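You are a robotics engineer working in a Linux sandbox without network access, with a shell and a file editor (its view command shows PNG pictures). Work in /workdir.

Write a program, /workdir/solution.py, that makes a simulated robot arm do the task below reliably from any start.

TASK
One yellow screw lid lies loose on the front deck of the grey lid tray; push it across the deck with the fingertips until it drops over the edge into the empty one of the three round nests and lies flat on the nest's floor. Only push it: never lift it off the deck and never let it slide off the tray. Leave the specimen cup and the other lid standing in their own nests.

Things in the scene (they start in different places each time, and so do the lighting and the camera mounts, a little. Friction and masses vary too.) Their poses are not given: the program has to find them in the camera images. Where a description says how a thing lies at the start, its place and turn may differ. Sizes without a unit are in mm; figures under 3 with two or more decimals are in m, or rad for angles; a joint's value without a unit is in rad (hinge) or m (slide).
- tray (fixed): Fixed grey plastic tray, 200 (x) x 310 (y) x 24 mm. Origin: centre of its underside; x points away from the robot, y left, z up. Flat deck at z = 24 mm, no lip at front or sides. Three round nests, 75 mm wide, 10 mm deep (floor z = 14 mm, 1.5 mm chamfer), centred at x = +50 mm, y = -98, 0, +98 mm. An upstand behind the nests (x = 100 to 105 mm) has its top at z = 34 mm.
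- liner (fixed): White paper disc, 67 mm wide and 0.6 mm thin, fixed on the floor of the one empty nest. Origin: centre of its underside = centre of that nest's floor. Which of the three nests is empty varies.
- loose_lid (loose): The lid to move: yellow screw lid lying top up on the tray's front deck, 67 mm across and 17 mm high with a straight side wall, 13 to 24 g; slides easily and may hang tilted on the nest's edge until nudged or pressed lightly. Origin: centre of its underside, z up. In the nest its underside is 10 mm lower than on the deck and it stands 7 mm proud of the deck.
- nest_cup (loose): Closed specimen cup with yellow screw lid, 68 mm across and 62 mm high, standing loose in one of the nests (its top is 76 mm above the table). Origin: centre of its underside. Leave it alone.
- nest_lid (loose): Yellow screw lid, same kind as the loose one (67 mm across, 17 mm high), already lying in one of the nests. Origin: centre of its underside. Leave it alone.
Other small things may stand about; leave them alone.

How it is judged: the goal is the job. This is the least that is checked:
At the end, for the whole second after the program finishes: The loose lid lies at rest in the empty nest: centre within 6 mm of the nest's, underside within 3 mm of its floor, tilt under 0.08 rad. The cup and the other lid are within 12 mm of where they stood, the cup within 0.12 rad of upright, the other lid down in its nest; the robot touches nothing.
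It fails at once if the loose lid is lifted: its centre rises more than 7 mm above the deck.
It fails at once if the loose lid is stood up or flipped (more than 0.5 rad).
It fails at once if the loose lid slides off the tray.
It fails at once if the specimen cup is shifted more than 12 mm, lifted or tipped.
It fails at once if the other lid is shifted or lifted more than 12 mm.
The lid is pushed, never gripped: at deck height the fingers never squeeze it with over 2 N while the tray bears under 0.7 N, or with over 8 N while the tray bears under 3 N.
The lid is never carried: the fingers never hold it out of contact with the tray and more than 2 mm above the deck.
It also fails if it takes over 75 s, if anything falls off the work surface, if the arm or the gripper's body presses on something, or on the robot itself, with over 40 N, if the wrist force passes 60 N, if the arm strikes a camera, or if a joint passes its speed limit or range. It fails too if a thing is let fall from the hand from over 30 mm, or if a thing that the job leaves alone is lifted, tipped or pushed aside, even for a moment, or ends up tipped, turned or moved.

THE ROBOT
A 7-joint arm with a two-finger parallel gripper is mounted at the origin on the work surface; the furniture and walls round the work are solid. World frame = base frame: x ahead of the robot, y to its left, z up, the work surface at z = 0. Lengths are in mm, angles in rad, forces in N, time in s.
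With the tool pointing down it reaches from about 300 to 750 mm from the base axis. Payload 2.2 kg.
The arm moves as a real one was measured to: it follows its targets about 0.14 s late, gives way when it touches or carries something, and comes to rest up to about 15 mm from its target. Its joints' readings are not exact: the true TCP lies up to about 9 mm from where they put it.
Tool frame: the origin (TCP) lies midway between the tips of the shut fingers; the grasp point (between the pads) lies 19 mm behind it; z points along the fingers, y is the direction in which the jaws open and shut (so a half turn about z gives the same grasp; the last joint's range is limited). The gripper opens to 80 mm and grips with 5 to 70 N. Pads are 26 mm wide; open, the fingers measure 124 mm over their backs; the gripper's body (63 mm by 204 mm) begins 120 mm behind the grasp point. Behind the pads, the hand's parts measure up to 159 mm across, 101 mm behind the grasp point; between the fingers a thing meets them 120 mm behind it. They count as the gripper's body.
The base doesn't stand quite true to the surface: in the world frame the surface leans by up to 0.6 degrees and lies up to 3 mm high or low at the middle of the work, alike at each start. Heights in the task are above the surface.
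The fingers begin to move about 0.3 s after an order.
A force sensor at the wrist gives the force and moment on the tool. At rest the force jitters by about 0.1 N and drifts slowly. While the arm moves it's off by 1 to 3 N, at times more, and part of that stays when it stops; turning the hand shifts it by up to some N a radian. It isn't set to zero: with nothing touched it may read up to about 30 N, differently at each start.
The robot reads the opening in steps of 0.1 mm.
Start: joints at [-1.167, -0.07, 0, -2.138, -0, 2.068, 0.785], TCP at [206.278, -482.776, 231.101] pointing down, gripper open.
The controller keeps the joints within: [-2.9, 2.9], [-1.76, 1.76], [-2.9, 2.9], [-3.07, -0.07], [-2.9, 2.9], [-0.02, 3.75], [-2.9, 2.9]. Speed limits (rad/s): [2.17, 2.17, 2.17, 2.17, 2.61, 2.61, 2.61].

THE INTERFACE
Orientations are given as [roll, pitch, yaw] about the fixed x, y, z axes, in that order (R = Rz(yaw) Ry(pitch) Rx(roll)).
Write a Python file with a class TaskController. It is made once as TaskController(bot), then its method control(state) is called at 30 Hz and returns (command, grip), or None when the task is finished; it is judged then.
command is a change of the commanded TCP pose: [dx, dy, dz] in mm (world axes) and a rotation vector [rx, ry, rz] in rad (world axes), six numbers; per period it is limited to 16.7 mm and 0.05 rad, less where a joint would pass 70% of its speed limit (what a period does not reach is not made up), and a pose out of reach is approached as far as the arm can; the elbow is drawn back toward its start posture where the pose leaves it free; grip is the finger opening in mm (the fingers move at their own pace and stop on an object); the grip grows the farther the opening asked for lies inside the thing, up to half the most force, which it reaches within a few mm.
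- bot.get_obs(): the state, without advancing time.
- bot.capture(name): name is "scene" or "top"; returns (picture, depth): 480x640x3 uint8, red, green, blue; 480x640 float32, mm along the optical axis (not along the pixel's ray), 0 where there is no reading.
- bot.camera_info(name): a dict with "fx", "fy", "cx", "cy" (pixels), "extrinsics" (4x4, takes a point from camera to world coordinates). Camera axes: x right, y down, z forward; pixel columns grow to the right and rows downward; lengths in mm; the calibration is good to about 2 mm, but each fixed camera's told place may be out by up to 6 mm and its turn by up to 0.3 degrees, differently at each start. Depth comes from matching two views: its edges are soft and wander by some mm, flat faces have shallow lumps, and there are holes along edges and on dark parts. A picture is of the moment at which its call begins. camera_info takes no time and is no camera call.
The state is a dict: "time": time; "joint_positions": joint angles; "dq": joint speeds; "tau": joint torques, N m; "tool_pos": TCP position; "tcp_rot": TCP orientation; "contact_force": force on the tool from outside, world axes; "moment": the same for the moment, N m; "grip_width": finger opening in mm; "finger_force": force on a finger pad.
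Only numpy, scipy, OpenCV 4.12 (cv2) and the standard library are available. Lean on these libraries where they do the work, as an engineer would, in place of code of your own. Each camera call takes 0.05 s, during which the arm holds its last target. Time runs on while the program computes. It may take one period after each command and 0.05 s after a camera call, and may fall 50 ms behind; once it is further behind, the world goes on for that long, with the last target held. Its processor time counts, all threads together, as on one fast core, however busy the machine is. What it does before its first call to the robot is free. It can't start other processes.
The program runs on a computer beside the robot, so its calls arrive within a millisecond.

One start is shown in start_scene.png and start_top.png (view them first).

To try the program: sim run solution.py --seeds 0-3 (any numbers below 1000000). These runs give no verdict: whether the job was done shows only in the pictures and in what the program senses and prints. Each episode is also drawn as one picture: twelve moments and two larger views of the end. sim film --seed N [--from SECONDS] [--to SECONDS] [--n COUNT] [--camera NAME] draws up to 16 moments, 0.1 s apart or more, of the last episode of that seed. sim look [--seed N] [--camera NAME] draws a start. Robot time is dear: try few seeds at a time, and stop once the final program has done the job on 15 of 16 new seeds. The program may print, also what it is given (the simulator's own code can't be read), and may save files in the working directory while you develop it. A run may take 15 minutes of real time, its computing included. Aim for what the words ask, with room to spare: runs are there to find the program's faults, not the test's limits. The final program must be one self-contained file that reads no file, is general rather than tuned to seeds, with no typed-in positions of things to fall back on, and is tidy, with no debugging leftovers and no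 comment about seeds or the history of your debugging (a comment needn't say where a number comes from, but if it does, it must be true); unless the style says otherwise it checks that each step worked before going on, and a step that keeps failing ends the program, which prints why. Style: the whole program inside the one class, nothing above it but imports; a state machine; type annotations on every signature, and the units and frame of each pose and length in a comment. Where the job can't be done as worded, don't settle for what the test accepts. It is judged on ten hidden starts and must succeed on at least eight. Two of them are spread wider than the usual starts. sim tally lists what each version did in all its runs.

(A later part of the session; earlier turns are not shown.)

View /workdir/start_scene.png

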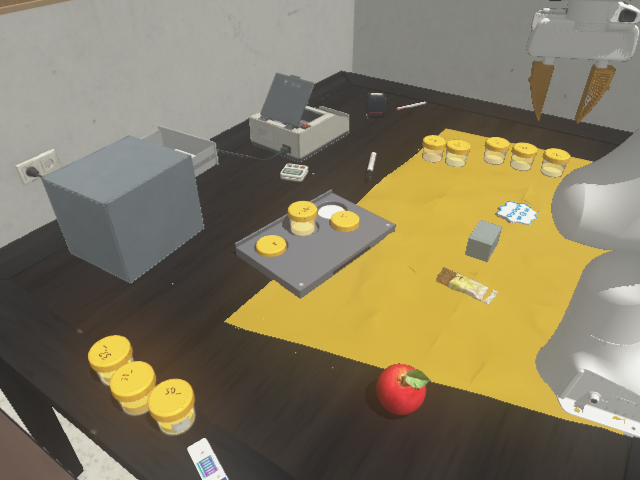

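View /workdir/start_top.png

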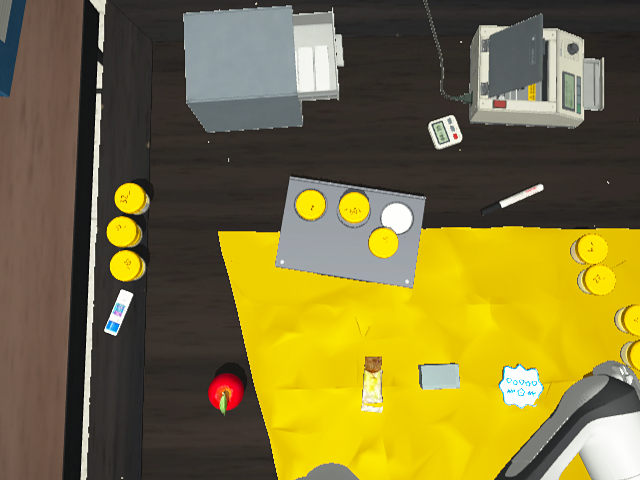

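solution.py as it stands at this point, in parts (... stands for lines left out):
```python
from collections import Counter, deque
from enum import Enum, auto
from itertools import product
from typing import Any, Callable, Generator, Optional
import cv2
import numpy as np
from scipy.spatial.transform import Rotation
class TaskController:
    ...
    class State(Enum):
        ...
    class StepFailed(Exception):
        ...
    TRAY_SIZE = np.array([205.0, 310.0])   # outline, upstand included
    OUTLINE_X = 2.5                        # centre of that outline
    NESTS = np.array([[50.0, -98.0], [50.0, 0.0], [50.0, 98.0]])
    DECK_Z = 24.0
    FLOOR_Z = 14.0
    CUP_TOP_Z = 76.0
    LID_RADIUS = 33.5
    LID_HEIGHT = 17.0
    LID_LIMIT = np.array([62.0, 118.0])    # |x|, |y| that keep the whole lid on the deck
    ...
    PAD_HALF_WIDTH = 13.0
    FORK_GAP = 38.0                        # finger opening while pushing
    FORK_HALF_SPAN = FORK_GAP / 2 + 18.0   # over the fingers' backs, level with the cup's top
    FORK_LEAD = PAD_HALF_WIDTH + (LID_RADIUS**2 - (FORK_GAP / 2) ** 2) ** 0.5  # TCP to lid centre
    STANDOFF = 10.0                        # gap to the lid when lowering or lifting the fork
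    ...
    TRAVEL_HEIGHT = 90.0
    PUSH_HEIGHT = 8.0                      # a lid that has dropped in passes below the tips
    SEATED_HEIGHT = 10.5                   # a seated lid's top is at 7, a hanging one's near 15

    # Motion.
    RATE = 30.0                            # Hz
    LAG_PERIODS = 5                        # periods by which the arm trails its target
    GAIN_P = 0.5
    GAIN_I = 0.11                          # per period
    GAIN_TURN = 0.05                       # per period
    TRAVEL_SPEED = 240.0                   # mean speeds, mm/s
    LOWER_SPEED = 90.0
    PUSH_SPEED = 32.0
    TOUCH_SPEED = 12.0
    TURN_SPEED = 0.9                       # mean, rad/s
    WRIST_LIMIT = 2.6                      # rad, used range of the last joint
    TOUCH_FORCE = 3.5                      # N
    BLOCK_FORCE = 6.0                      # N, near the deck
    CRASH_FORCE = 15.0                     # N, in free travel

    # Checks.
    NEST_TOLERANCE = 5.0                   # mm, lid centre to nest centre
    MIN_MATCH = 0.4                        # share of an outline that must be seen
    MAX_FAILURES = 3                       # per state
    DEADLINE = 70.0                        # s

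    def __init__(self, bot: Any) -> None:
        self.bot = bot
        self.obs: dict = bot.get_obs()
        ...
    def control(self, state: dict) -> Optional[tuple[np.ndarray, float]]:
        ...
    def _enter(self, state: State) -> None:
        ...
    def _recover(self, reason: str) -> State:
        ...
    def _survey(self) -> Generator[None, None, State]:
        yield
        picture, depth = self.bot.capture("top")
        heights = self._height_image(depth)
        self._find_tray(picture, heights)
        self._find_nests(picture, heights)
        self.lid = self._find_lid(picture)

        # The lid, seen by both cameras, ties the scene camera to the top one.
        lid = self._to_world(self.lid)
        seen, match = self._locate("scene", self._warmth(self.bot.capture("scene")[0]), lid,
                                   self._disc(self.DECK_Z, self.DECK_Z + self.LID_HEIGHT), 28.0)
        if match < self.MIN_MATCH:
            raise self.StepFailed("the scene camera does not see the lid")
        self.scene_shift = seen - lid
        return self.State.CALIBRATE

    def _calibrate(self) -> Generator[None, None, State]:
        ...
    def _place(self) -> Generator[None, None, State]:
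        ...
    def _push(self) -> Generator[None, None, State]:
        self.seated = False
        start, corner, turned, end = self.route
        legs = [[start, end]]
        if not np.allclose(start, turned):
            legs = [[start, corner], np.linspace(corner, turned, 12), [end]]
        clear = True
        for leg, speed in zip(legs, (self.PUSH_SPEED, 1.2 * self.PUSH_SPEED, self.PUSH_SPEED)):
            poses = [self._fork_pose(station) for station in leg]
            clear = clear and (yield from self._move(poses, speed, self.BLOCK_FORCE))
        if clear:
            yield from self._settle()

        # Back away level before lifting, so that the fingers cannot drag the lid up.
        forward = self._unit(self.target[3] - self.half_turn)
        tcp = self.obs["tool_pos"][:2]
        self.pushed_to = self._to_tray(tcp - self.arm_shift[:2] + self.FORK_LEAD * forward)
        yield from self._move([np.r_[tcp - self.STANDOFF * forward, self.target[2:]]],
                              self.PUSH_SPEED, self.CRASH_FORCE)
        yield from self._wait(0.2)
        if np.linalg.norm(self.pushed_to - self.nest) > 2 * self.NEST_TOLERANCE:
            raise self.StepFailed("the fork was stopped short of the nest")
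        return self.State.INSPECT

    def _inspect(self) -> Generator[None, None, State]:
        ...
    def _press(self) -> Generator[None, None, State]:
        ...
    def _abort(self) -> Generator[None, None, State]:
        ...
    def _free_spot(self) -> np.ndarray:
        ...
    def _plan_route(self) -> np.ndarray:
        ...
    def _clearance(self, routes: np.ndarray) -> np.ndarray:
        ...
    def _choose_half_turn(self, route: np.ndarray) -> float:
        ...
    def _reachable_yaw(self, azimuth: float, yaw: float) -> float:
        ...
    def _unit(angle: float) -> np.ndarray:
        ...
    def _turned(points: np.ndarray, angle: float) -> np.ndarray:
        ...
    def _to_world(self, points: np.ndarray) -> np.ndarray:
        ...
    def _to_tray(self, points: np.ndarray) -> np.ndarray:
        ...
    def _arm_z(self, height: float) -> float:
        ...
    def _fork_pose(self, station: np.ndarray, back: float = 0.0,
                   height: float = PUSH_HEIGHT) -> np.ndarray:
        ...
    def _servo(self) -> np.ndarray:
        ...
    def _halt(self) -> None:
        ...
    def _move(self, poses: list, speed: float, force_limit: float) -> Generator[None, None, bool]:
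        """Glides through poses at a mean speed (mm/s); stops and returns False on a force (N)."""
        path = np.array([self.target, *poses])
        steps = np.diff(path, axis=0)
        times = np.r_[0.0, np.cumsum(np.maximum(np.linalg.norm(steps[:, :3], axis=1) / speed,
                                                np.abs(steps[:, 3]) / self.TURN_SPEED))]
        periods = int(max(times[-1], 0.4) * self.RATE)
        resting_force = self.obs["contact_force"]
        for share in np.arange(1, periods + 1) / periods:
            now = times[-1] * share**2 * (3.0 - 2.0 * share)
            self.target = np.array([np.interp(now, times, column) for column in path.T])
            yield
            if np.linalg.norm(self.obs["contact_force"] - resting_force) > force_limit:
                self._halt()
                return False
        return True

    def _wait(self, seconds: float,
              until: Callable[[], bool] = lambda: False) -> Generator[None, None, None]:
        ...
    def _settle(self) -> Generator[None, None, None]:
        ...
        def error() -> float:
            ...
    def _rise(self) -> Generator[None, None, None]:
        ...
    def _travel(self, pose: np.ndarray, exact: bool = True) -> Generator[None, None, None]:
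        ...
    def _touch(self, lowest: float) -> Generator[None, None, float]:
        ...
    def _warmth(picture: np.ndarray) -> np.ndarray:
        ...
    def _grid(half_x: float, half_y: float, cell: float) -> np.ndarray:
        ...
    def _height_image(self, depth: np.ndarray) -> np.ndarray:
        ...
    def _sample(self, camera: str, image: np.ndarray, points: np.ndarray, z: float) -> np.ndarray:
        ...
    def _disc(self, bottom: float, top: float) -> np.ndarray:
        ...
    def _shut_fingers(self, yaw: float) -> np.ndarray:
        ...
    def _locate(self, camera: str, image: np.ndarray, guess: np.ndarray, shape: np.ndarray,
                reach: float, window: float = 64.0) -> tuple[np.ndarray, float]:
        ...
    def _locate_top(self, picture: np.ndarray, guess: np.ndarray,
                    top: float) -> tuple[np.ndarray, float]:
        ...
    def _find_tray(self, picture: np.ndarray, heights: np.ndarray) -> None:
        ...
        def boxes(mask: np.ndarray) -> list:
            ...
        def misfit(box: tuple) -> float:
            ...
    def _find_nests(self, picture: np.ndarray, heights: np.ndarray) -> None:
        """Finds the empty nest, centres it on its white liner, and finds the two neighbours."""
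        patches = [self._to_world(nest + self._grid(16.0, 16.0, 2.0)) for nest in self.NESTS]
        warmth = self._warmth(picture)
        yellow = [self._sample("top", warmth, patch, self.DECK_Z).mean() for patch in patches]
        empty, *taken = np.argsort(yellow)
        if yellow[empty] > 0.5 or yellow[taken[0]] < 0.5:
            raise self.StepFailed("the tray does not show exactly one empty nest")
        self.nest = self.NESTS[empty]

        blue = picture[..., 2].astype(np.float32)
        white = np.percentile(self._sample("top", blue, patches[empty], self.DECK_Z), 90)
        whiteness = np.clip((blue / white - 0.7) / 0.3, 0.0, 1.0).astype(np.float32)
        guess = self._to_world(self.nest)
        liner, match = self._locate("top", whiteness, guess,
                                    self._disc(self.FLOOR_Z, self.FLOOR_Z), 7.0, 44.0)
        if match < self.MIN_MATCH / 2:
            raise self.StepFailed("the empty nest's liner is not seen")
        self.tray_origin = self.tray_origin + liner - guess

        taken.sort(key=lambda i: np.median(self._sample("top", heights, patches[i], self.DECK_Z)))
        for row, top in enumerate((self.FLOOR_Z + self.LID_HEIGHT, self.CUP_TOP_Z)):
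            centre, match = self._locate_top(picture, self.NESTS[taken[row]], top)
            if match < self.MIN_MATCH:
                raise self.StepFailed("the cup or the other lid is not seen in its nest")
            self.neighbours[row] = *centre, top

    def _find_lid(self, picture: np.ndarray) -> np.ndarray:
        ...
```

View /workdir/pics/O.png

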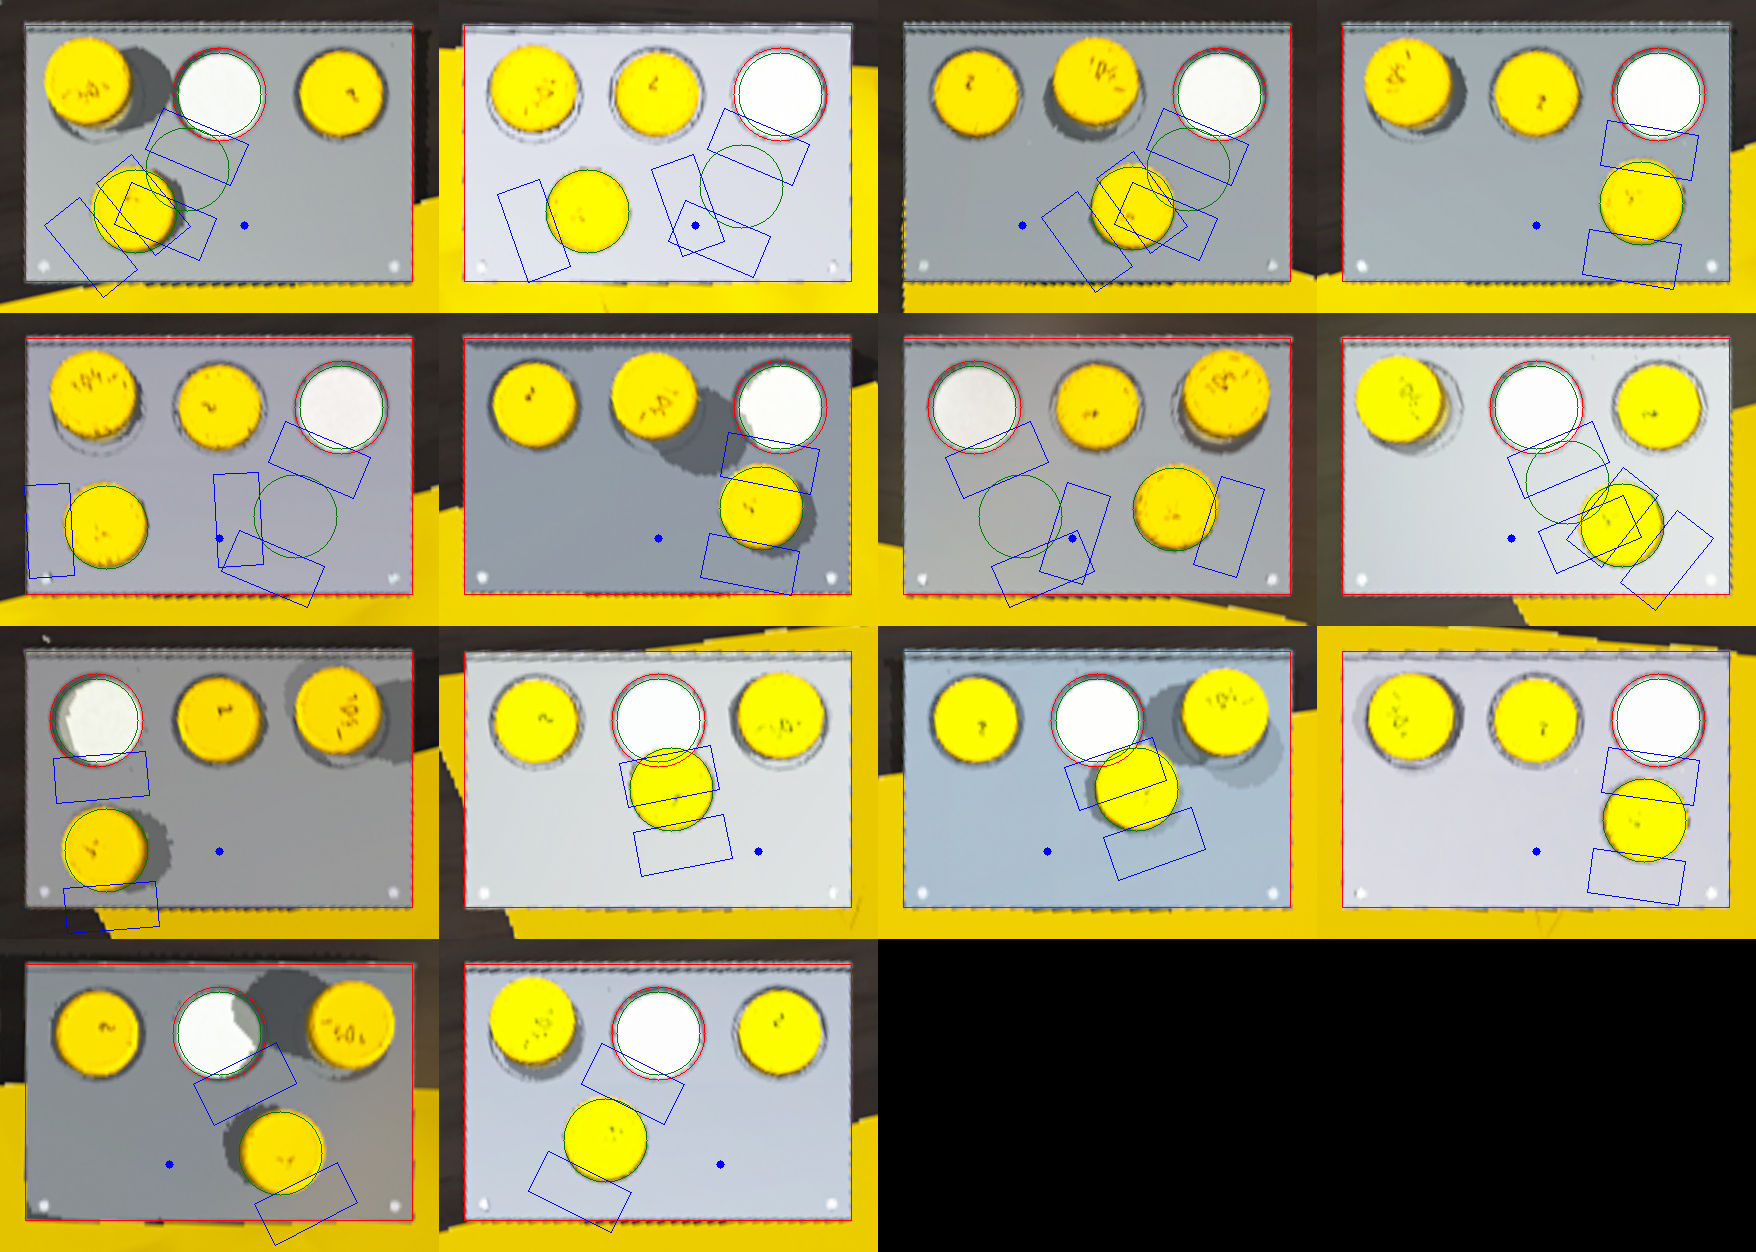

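```bash
cd /workdir; python3 - <<'E'
s=open('solution.py').read()
s=s.replace('''        if match < self.MIN_MATCH / 2:
            raise self.StepFailed("the empty nest's liner is not seen")
        self.tray_origin = self.tray_origin + liner - guess
''','''        if match >= self.MIN_MATCH:  # under a shadow the tray's outline is the better guide
            self.tray_origin = self.tray_origin + liner - guess
''')
s=s.replace("MIN_MATCH = 0.4                        # share of an outline that must be seen","MIN_MATCH = 0.3                        # least contrast across an outline, of 1")
s=s.replace("self.DECK_Z + self.LID_HEIGHT), 28.0)","self.DECK_Z + self.LID_HEIGHT), 36.0)")
open('solution.py','w').write(s)
E
cat > tail.py <<'E'


import pickle
Base=TaskController
class TaskController(Base):
    def __init__(s,bot):
        s.L=[];s.loc=[];s.pic=None; np.set_printoptions(precision=1,suppress=True,linewidth=200)
        super().__init__(bot)
    def _enter(s,st):
        n=s.state.name
        x={'SURVEY':lambda:(s.tray_origin,round(s.tray_yaw,2),s.lid,s.nest,s.scene_shift),'CALIBRATE':lambda:s.arm_shift,'PLACE':lambda:(s.route.ravel(),s.half_turn),'PUSH':lambda:s.pushed_to-s.nest,'INSPECT':lambda:s.lid-s.nest}.get(n,lambda:'')()
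        print(f"{s.obs['time']:.1f} {n}",x)
        super()._enter(st)
    def _touch(s,lo):
        z=yield from super()._touch(lo); print('  touch',round(z-s._arm_z(0),1)); return z
    def _locate(s,cam,im,g,sh,*a):
        r=super()._locate(cam,im,g,sh,*a)
        if cam=='scene': s.loc.append((im,r,sh,s.bot.camera_info(cam))); print('  match',round(r[1],2))
        return r
    def control(s,st):
        r=super().control(st)
        s.L.append(np.r_[st['time'],s.state.value,s.past_targets[0],st['tool_pos'],st['contact_force'],st['finger_force'],st['joint_positions'][6]])
        if r is None:
            L=np.array(s.L);m=L[:,1]==4
            if m.any():
                h=L[m,8]-s._arm_z(0); print('  push h',h.min().round(1),h.max().round(1),'xyerr',np.abs(L[m,6:8]-L[m,2:4]).max().round(1),'F',np.linalg.norm(L[m,9:12]-L[m,9:12][0],axis=1).max().round(1),'ff',L[m,12].max().round(2),'q7',np.abs(L[:,13]).max().round(2))
            pickle.dump((L,s.loc,s.bot.capture('scene')[0],s.bot.capture('top')[0]),open(f'data/r{int(s.tray_origin[0])}_{int(s.tray_origin[1])}.pkl','wb'))
        return r
E
cat solution.py tail.py > dev.py; sim run dev.py --seeds 0,3
```

```text
seed 0: ran (29.33 s, 0.05 s of it while the program computed)
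  peaks (forces smoothed over 0.04 s; joint_speed as a share of its limit): {'wrist_N': 3.67, 'joint_speed': 0.46}
  printed:
      match 0.49
    0.0 SURVEY (array([622.8, -10.7]), -0.29, array([-37.2, -83.3]), array([ 50., -98.]), array([-12.5,   2.5]))
      touch -0.3
      match 0.67
    7.2 CALIBRATE [-0.5 -4.  -0.3]
    13.2 PLACE (array([-37.2, -83.3,  -0.2, -37.2, -83.3,  -0.2, -37.2, -83.3,  -0.2,  50. , -98. ,  -0.2]), 0.0)
    17.1 PUSH [0.7 0.1]
    19.6 INSPECT [-2.1  0.5]
      touch 7.4
    25.4 PRESS 
    Done: the lid lies flat in the nest, 1.4 mm from its centre
    27.9 INSPECT [-1.2  0.7]
      push h 3.8 12.1 xyerr 6.3 F 1.1 ff 0.05 q7 1.13
seed 3: ran (33.27 s, 0.05 s of it while the program computed)
  peaks (forces smoothed over 0.04 s; joint_speed as a share of its limit): {'wrist_N': 4.41, 'joint_speed': 0.6}
  printed:
      match 0.59
    0.0 SURVEY (array([ 497.7, -103.2]), 0.05, array([-44. ,  56.5]), array([ 50., -98.]), array([2. , 7.5]))
      touch 0.6
      match 0.73
    6.4 CALIBRATE [0.5 2.5 0.6]
    13.2 PLACE (array([-44. ,  56.5,  -1.2, -23.7, -66.8,  -1.2, -23.7, -66.8,  -0.4,  50. , -98. ,  -0.4]), 0.0)
    21.6 PUSH [ 0.7 -0.2]
    23.9 INSPECT [-3.   3.1]
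      touch 7.0
    29.4 PRESS 
    Done: the lid lies flat in the nest, 2.9 mm from its centre
    31.8 INSPECT [-1.5  2.5]
      push h 2.4 13.9 xyerr 6.0 F 2.0 ff 0.13 q7 1.97
seed 0 drawn, picture: /workdir/pics/film_17_0.png
seed 3 drawn, picture: /workdir/pics/film_17_3.png
2 run
```

View /workdir/pics/film_17_3.png

```bash
cd /workdir; python3 -c "import matplotlib; print(1)"; cat > pl.py <<'E'
import pickle,sys,numpy as np,cv2
O=[]
for f in sys.argv[1:]:
    L=pickle.load(open(f,'rb'))[0]; im=np.full((420,1900,3),255,np.uint8)
    X=lambda t:(t/L[-1,0]*1890)
    for y in range(-10,11,5): cv2.line(im,(0,150-y*12),(1900,150-y*12),(210,210,210))
    for y in range(-4,5,2): cv2.line(im,(0,360-y*12),(1900,360-y*12),(230,230,230))
    for t in range(int(L[-1,0])): cv2.putText(im,str(t),(int(X(t)),290),0,.4,(0,0,0))
    for i in np.nonzero(np.diff(L[:,1]))[0]: cv2.line(im,(int(X(L[i,0])),0),(int(X(L[i,0])),420),(0,0,0))
    for k,c in enumerate(((0,0,255),(0,160,0),(255,0,0))):
        cv2.polylines(im,[np.int32(np.c_[X(L[:,0]),150-12*(L[:,6+k]-L[:,2+k])])],False,c)
        cv2.polylines(im,[np.int32(np.c_[X(L[:,0]),360-12*(L[:,9+k]-L[0,9+k])])],False,c)
    O.append(im)
cv2.imwrite('pics/P.png',np.vstack(O))
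E
python3 pl.py data/r*.pkl
```

View /workdir/pics/P.png

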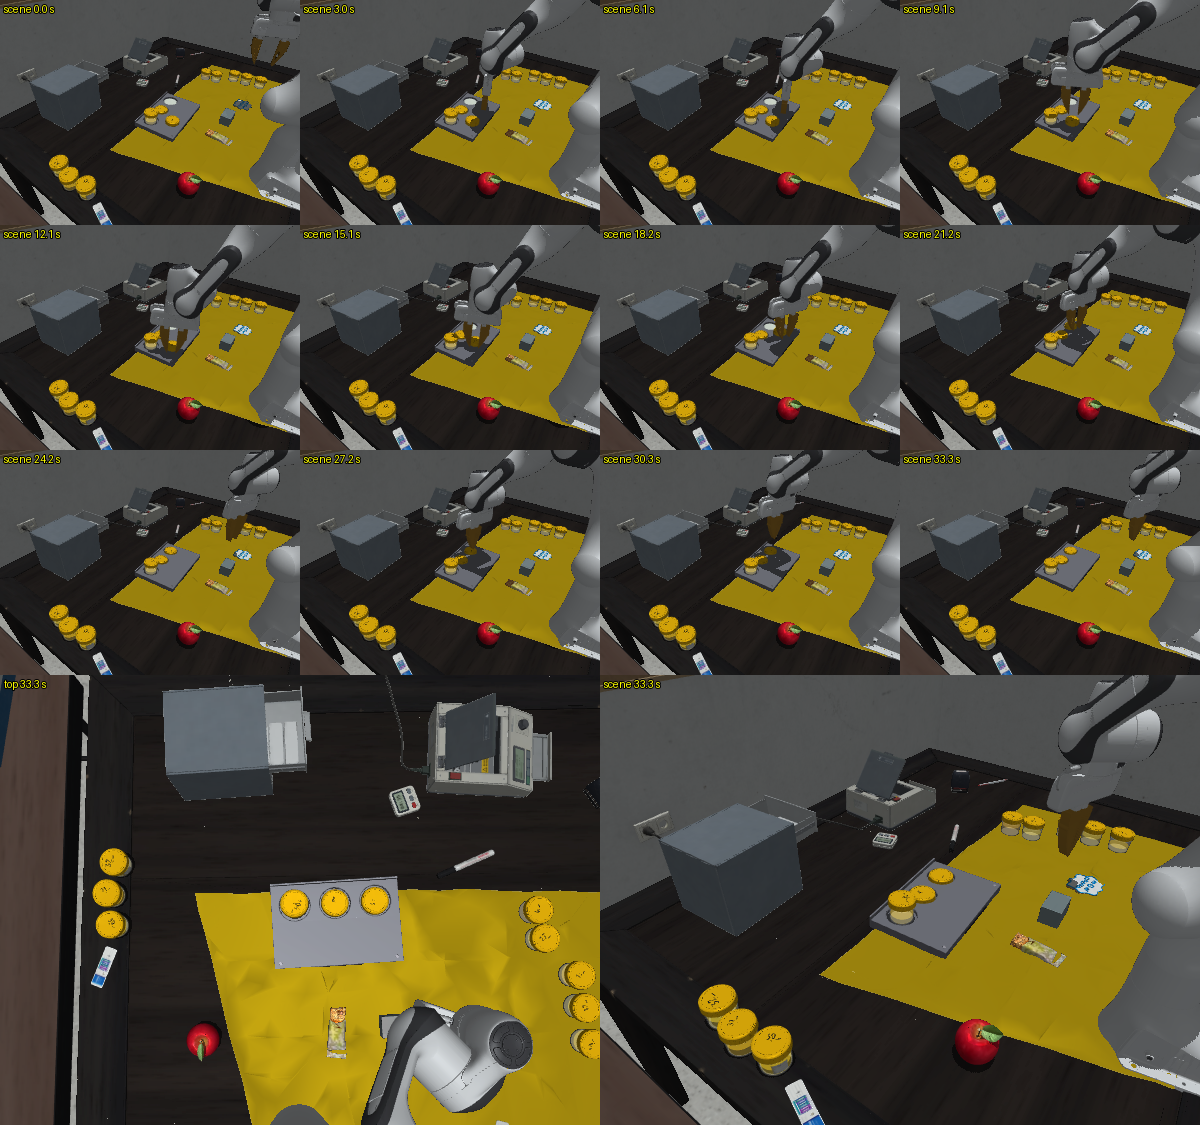

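```text
Traceback (most recent call last):
  File "<string>", line 1, in <module>
    import matplotlib; print(1)
    ^^^^^^^^^^^^^^^^^
ModuleNotFoundError: No module named 'matplotlib'
```

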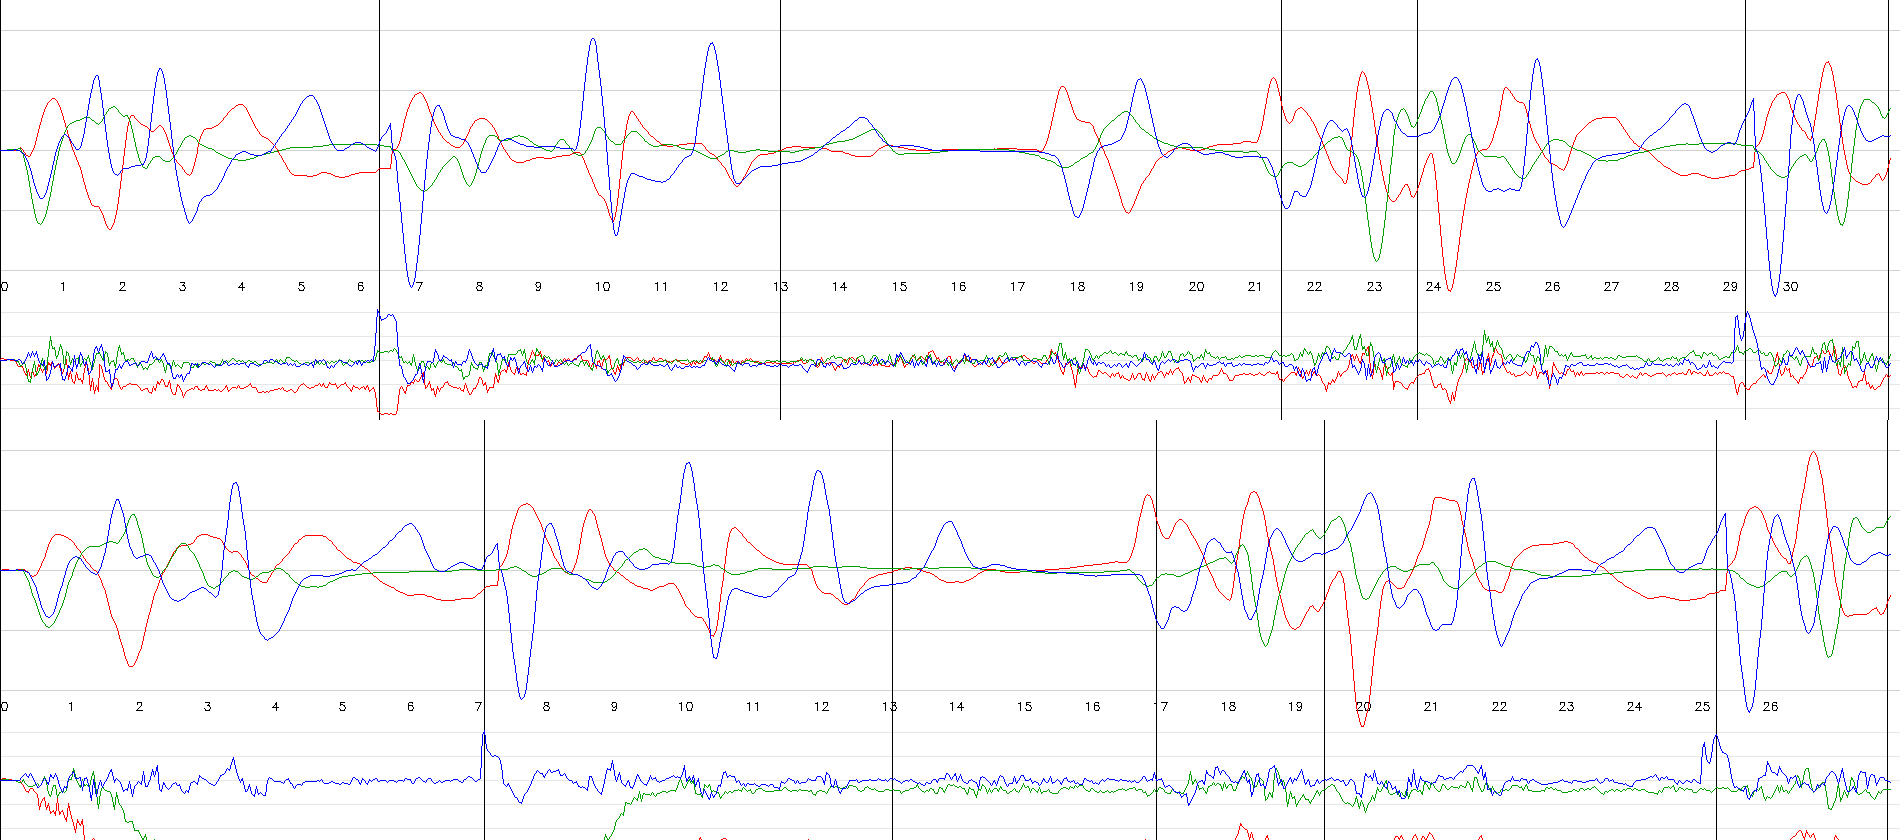

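```bash
cd /workdir; python3 - <<'E'
s=open('solution.py').read()
s=s.replace("GAIN_P = 0.5","GAIN_P = 0.9").replace("GAIN_I = 0.11 ","GAIN_I = 0.16 ").replace("PUSH_SPEED = 32.0","PUSH_SPEED = 22.0")
s=s.replace('''            if np.linalg.norm(self.obs["contact_force"] - resting_force) > force_limit:
''','''            drift = self.FORCE_DRIFT * abs(self.target[3] - path[0, 3])
            if np.linalg.norm(self.obs["contact_force"] - resting_force) > force_limit + drift:
''')
s=s.replace('''# N, in free travel
''','''# N, in free travel
    FORCE_DRIFT = 6.0                      # N per rad that the hand turns
''')
s=s.replace('''        for leg, speed in zip(legs, (self.PUSH_SPEED, 1.2 * self.PUSH_SPEED, self.PUSH_SPEED)):
''','''        for leg in legs:
''').replace("self._move(poses, speed, self.BLOCK_FORCE)","self._move(poses, self.PUSH_SPEED, self.BLOCK_FORCE)")
open('solution.py','w').write(s)
E
cat > tail2.py <<'E'

B2=TaskController
class TaskController(B2):
    def _plan_route(s):
        r=super()._plan_route(); r[3,:2]-=32*s._unit(r[3,2]); return r
    def _recover(s,r): return s.State.INSPECT
    def _inspect(s):
        yield from super()._inspect()
        print('RESID along/across',s._turned(s.lid-s.pushed_to,-s.route[3,2]),'world',s._turned(s.lid-s.pushed_to,s.tray_yaw))
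        return s.State.DONE
E
python3 -c "
import pickle,glob,numpy as np
np.set_printoptions(precision=1,suppress=True,linewidth=200)
L=pickle.load(open('data/r497_-103.pkl','rb'))[0];print(L[(L[:,0]>28.8)&(L[:,0]<29.6)][:,[0,6,7,8,9,10,11]])"
rm data/r*; cat solution.py tail.py tail2.py > dev2.py; sim run dev2.py --seeds 1,2,21,22 | grep -v peaks; python3 pl.py data/r*.pkl
```

View /workdir/pics/P.png

```text
[[  28.8  536.2 -188.5   35.6    0.8    0.7   -0.1]
 [  28.9  536.2 -188.5   35.3    0.9    0.4   -0. ]
 [  28.9  536.2 -188.5   34.9    1.1    0.6   -0.2]
 [  28.9  536.2 -188.5   34.7    0.9    0.4   -0.3]
 [  28.9  536.2 -188.5   34.4    1.1    0.2   -0. ]
 [  29.   536.2 -188.5   34.2    1.     0.2    0.2]
 [  29.   536.3 -188.5   33.9    1.2    0.3    0.3]
 [  29.1  536.3 -188.5   33.5    1.     0.4    0.2]
 [  29.1  536.3 -188.5   33.2    1.     0.3    0.2]
 [  29.1  536.4 -188.5   32.8    0.9    0.3    0.2]
 [  29.1  536.4 -188.5   32.4    0.7    0.8    0.1]
 [  29.2  536.4 -188.5   31.9    0.7    0.7    0.3]
 [  29.2  536.5 -188.5   31.6   -0.1    0.8    4. ]
 [  29.2  536.5 -188.6   31.6   -0.8    1.3    4.1]
 [  29.3  536.7 -188.6   31.7    0.1    0.7    2.7]
 [  29.3  536.8 -188.6   31.8    0.2    0.7    2.1]
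 [  29.4  536.8 -188.6   31.7    0.2    0.6    2.5]
 [  29.4  536.9 -188.6   31.6   -0.2    0.9    3.8]
 [  29.4  536.9 -188.7   31.5   -0.3    0.9    4.4]
 [  29.4  536.9 -188.7   31.6   -0.3    1.1    4.2]
 [  29.5  537.  -188.7   31.6   -0.     1.     3.5]
 [  29.5  537.1 -188.7   31.7    0.1    0.7    2.8]
 [  29.6  537.2 -188.7   31.7    0.2    0.7    2.3]
 [  29.6  537.3 -188.8   31.8    0.4    0.9    1.7]]
seed 1: ran (23.55 s, 0.05 s of it while the program computed)
  printed:
      match 0.57
    0.0 SURVEY (array([620.1, 107.3]), 0.27, array([-41.7, -28.6]), array([ 50., -98.]), array([2., 2.]))
      touch -0.8
      match 0.77
    7.3 CALIBRATE [ 7.5 -8.5 -0.8]
    13.3 PLACE (array([-41.7, -28.6,  -0.9,  -9.9, -72.7,  -0.9,  -9.9, -72.7,  -0.4,  20.5, -85.5,  -0.4]), 0.0)
    19.5 PUSH [-29.1  11.9]
    The lid is not in yet, 35.6 mm from the nest's centre
    RESID along/across [-4.   3.7] world [-3.5  4.2]
    22.1 INSPECT [-31.3  16.9]
      push h 3.2 12.3 xyerr 5.9 F 3.4 ff 0.12 q7 1.63
seed 2: ran (23.95 s, 0.05 s of it while the program computed)
  printed:
      match 0.5
    0.0 SURVEY (array([654.8,  27.2]), -0.24, array([-43.8,  67. ]), array([50.,  0.]), array([-14. ,  12.5]))
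      touch -0.4
      match 0.73
    7.1 CALIBRATE [-2.5 -6.5 -0.4]
    13.6 PLACE (array([-43.8,  67. ,  -0.9,  -9.9,  25.3,  -0.9,  -9.9,  25.3,  -0.4,  20.5,  12.5,  -0.4]), 0.0)
    19.6 PUSH [-29.1  12.2]
    The lid is not in yet, 35.5 mm from the nest's centre
    RESID along/across [-3.9 -0.5] world [-3.4  2. ]
    22.5 INSPECT [-32.9  13.3]
      push h 2.8 12.1 xyerr 5.7 F 2.1 ff 0.07 q7 2.14
seed 21: ran (23.62 s, 0.05 s of it while the program computed)
  printed:
      match 0.65
    0.0 SURVEY (array([471.8, -30.3]), -0.24, array([-45. ,  81.8]), array([50.,  0.]), array([-3. , -6.5]))
      touch 0.0
      match 0.73
    6.6 CALIBRATE [-3.  -7.5  0. ]
    12.8 PLACE (array([-45. ,  81.8,  -1. ,  -9.9,  25.3,  -1. ,  -9.9,  25.3,  -0.4,  20.5,  12.5,  -0.4]), 0.0)
    19.7 PUSH [-29.2  12.2]
    The lid is not in yet, 36.9 mm from the nest's centre
    RESID along/across [-5.3  1.4] world [-3.3  4.3]
    22.2 INSPECT [-33.5  15.6]
      push h 2.9 11.8 xyerr 4.7 F 1.5 ff 0.08 q7 2.29
seed 22: ran (18.18 s, 0.05 s of it while the program computed)
  printed:
      match 0.53
    0.0 SURVEY (array([457.3, -59.1]), 0.09, array([-30.4, -86.5]), array([ 50., -98.]), array([-8.5, 11. ]))
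      touch 0.2
      match 0.65
    6.4 CALIBRATE [ 3.5 -1.   0.2]
    11.2 PLACE (array([-30.4, -86.5,  -0.1, -30.4, -86.5,  -0.1, -30.4, -86.5,  -0.1,  18.3, -93.5,  -0.1]), 0.0)
    14.7 PUSH [-31.4   4.6]
    The lid is not in yet, 34.2 mm from the nest's centre
    RESID along/across [-2.4  2.6] world [-2.3  2.7]
    16.7 INSPECT [-33.4   7.5]
      push h 3.4 8.9 xyerr 5.4 F 1.1 ff 0.05 q7 0.79
seed 1 drawn, picture: /workdir/pics/film_21_1.png
seed 2 drawn, picture: /workdir/pics/film_21_2.png
seed 21 drawn, picture: /workdir/pics/film_21_21.png
seed 22 drawn, picture: /workdir/pics/film_21_22.png
4 run
```

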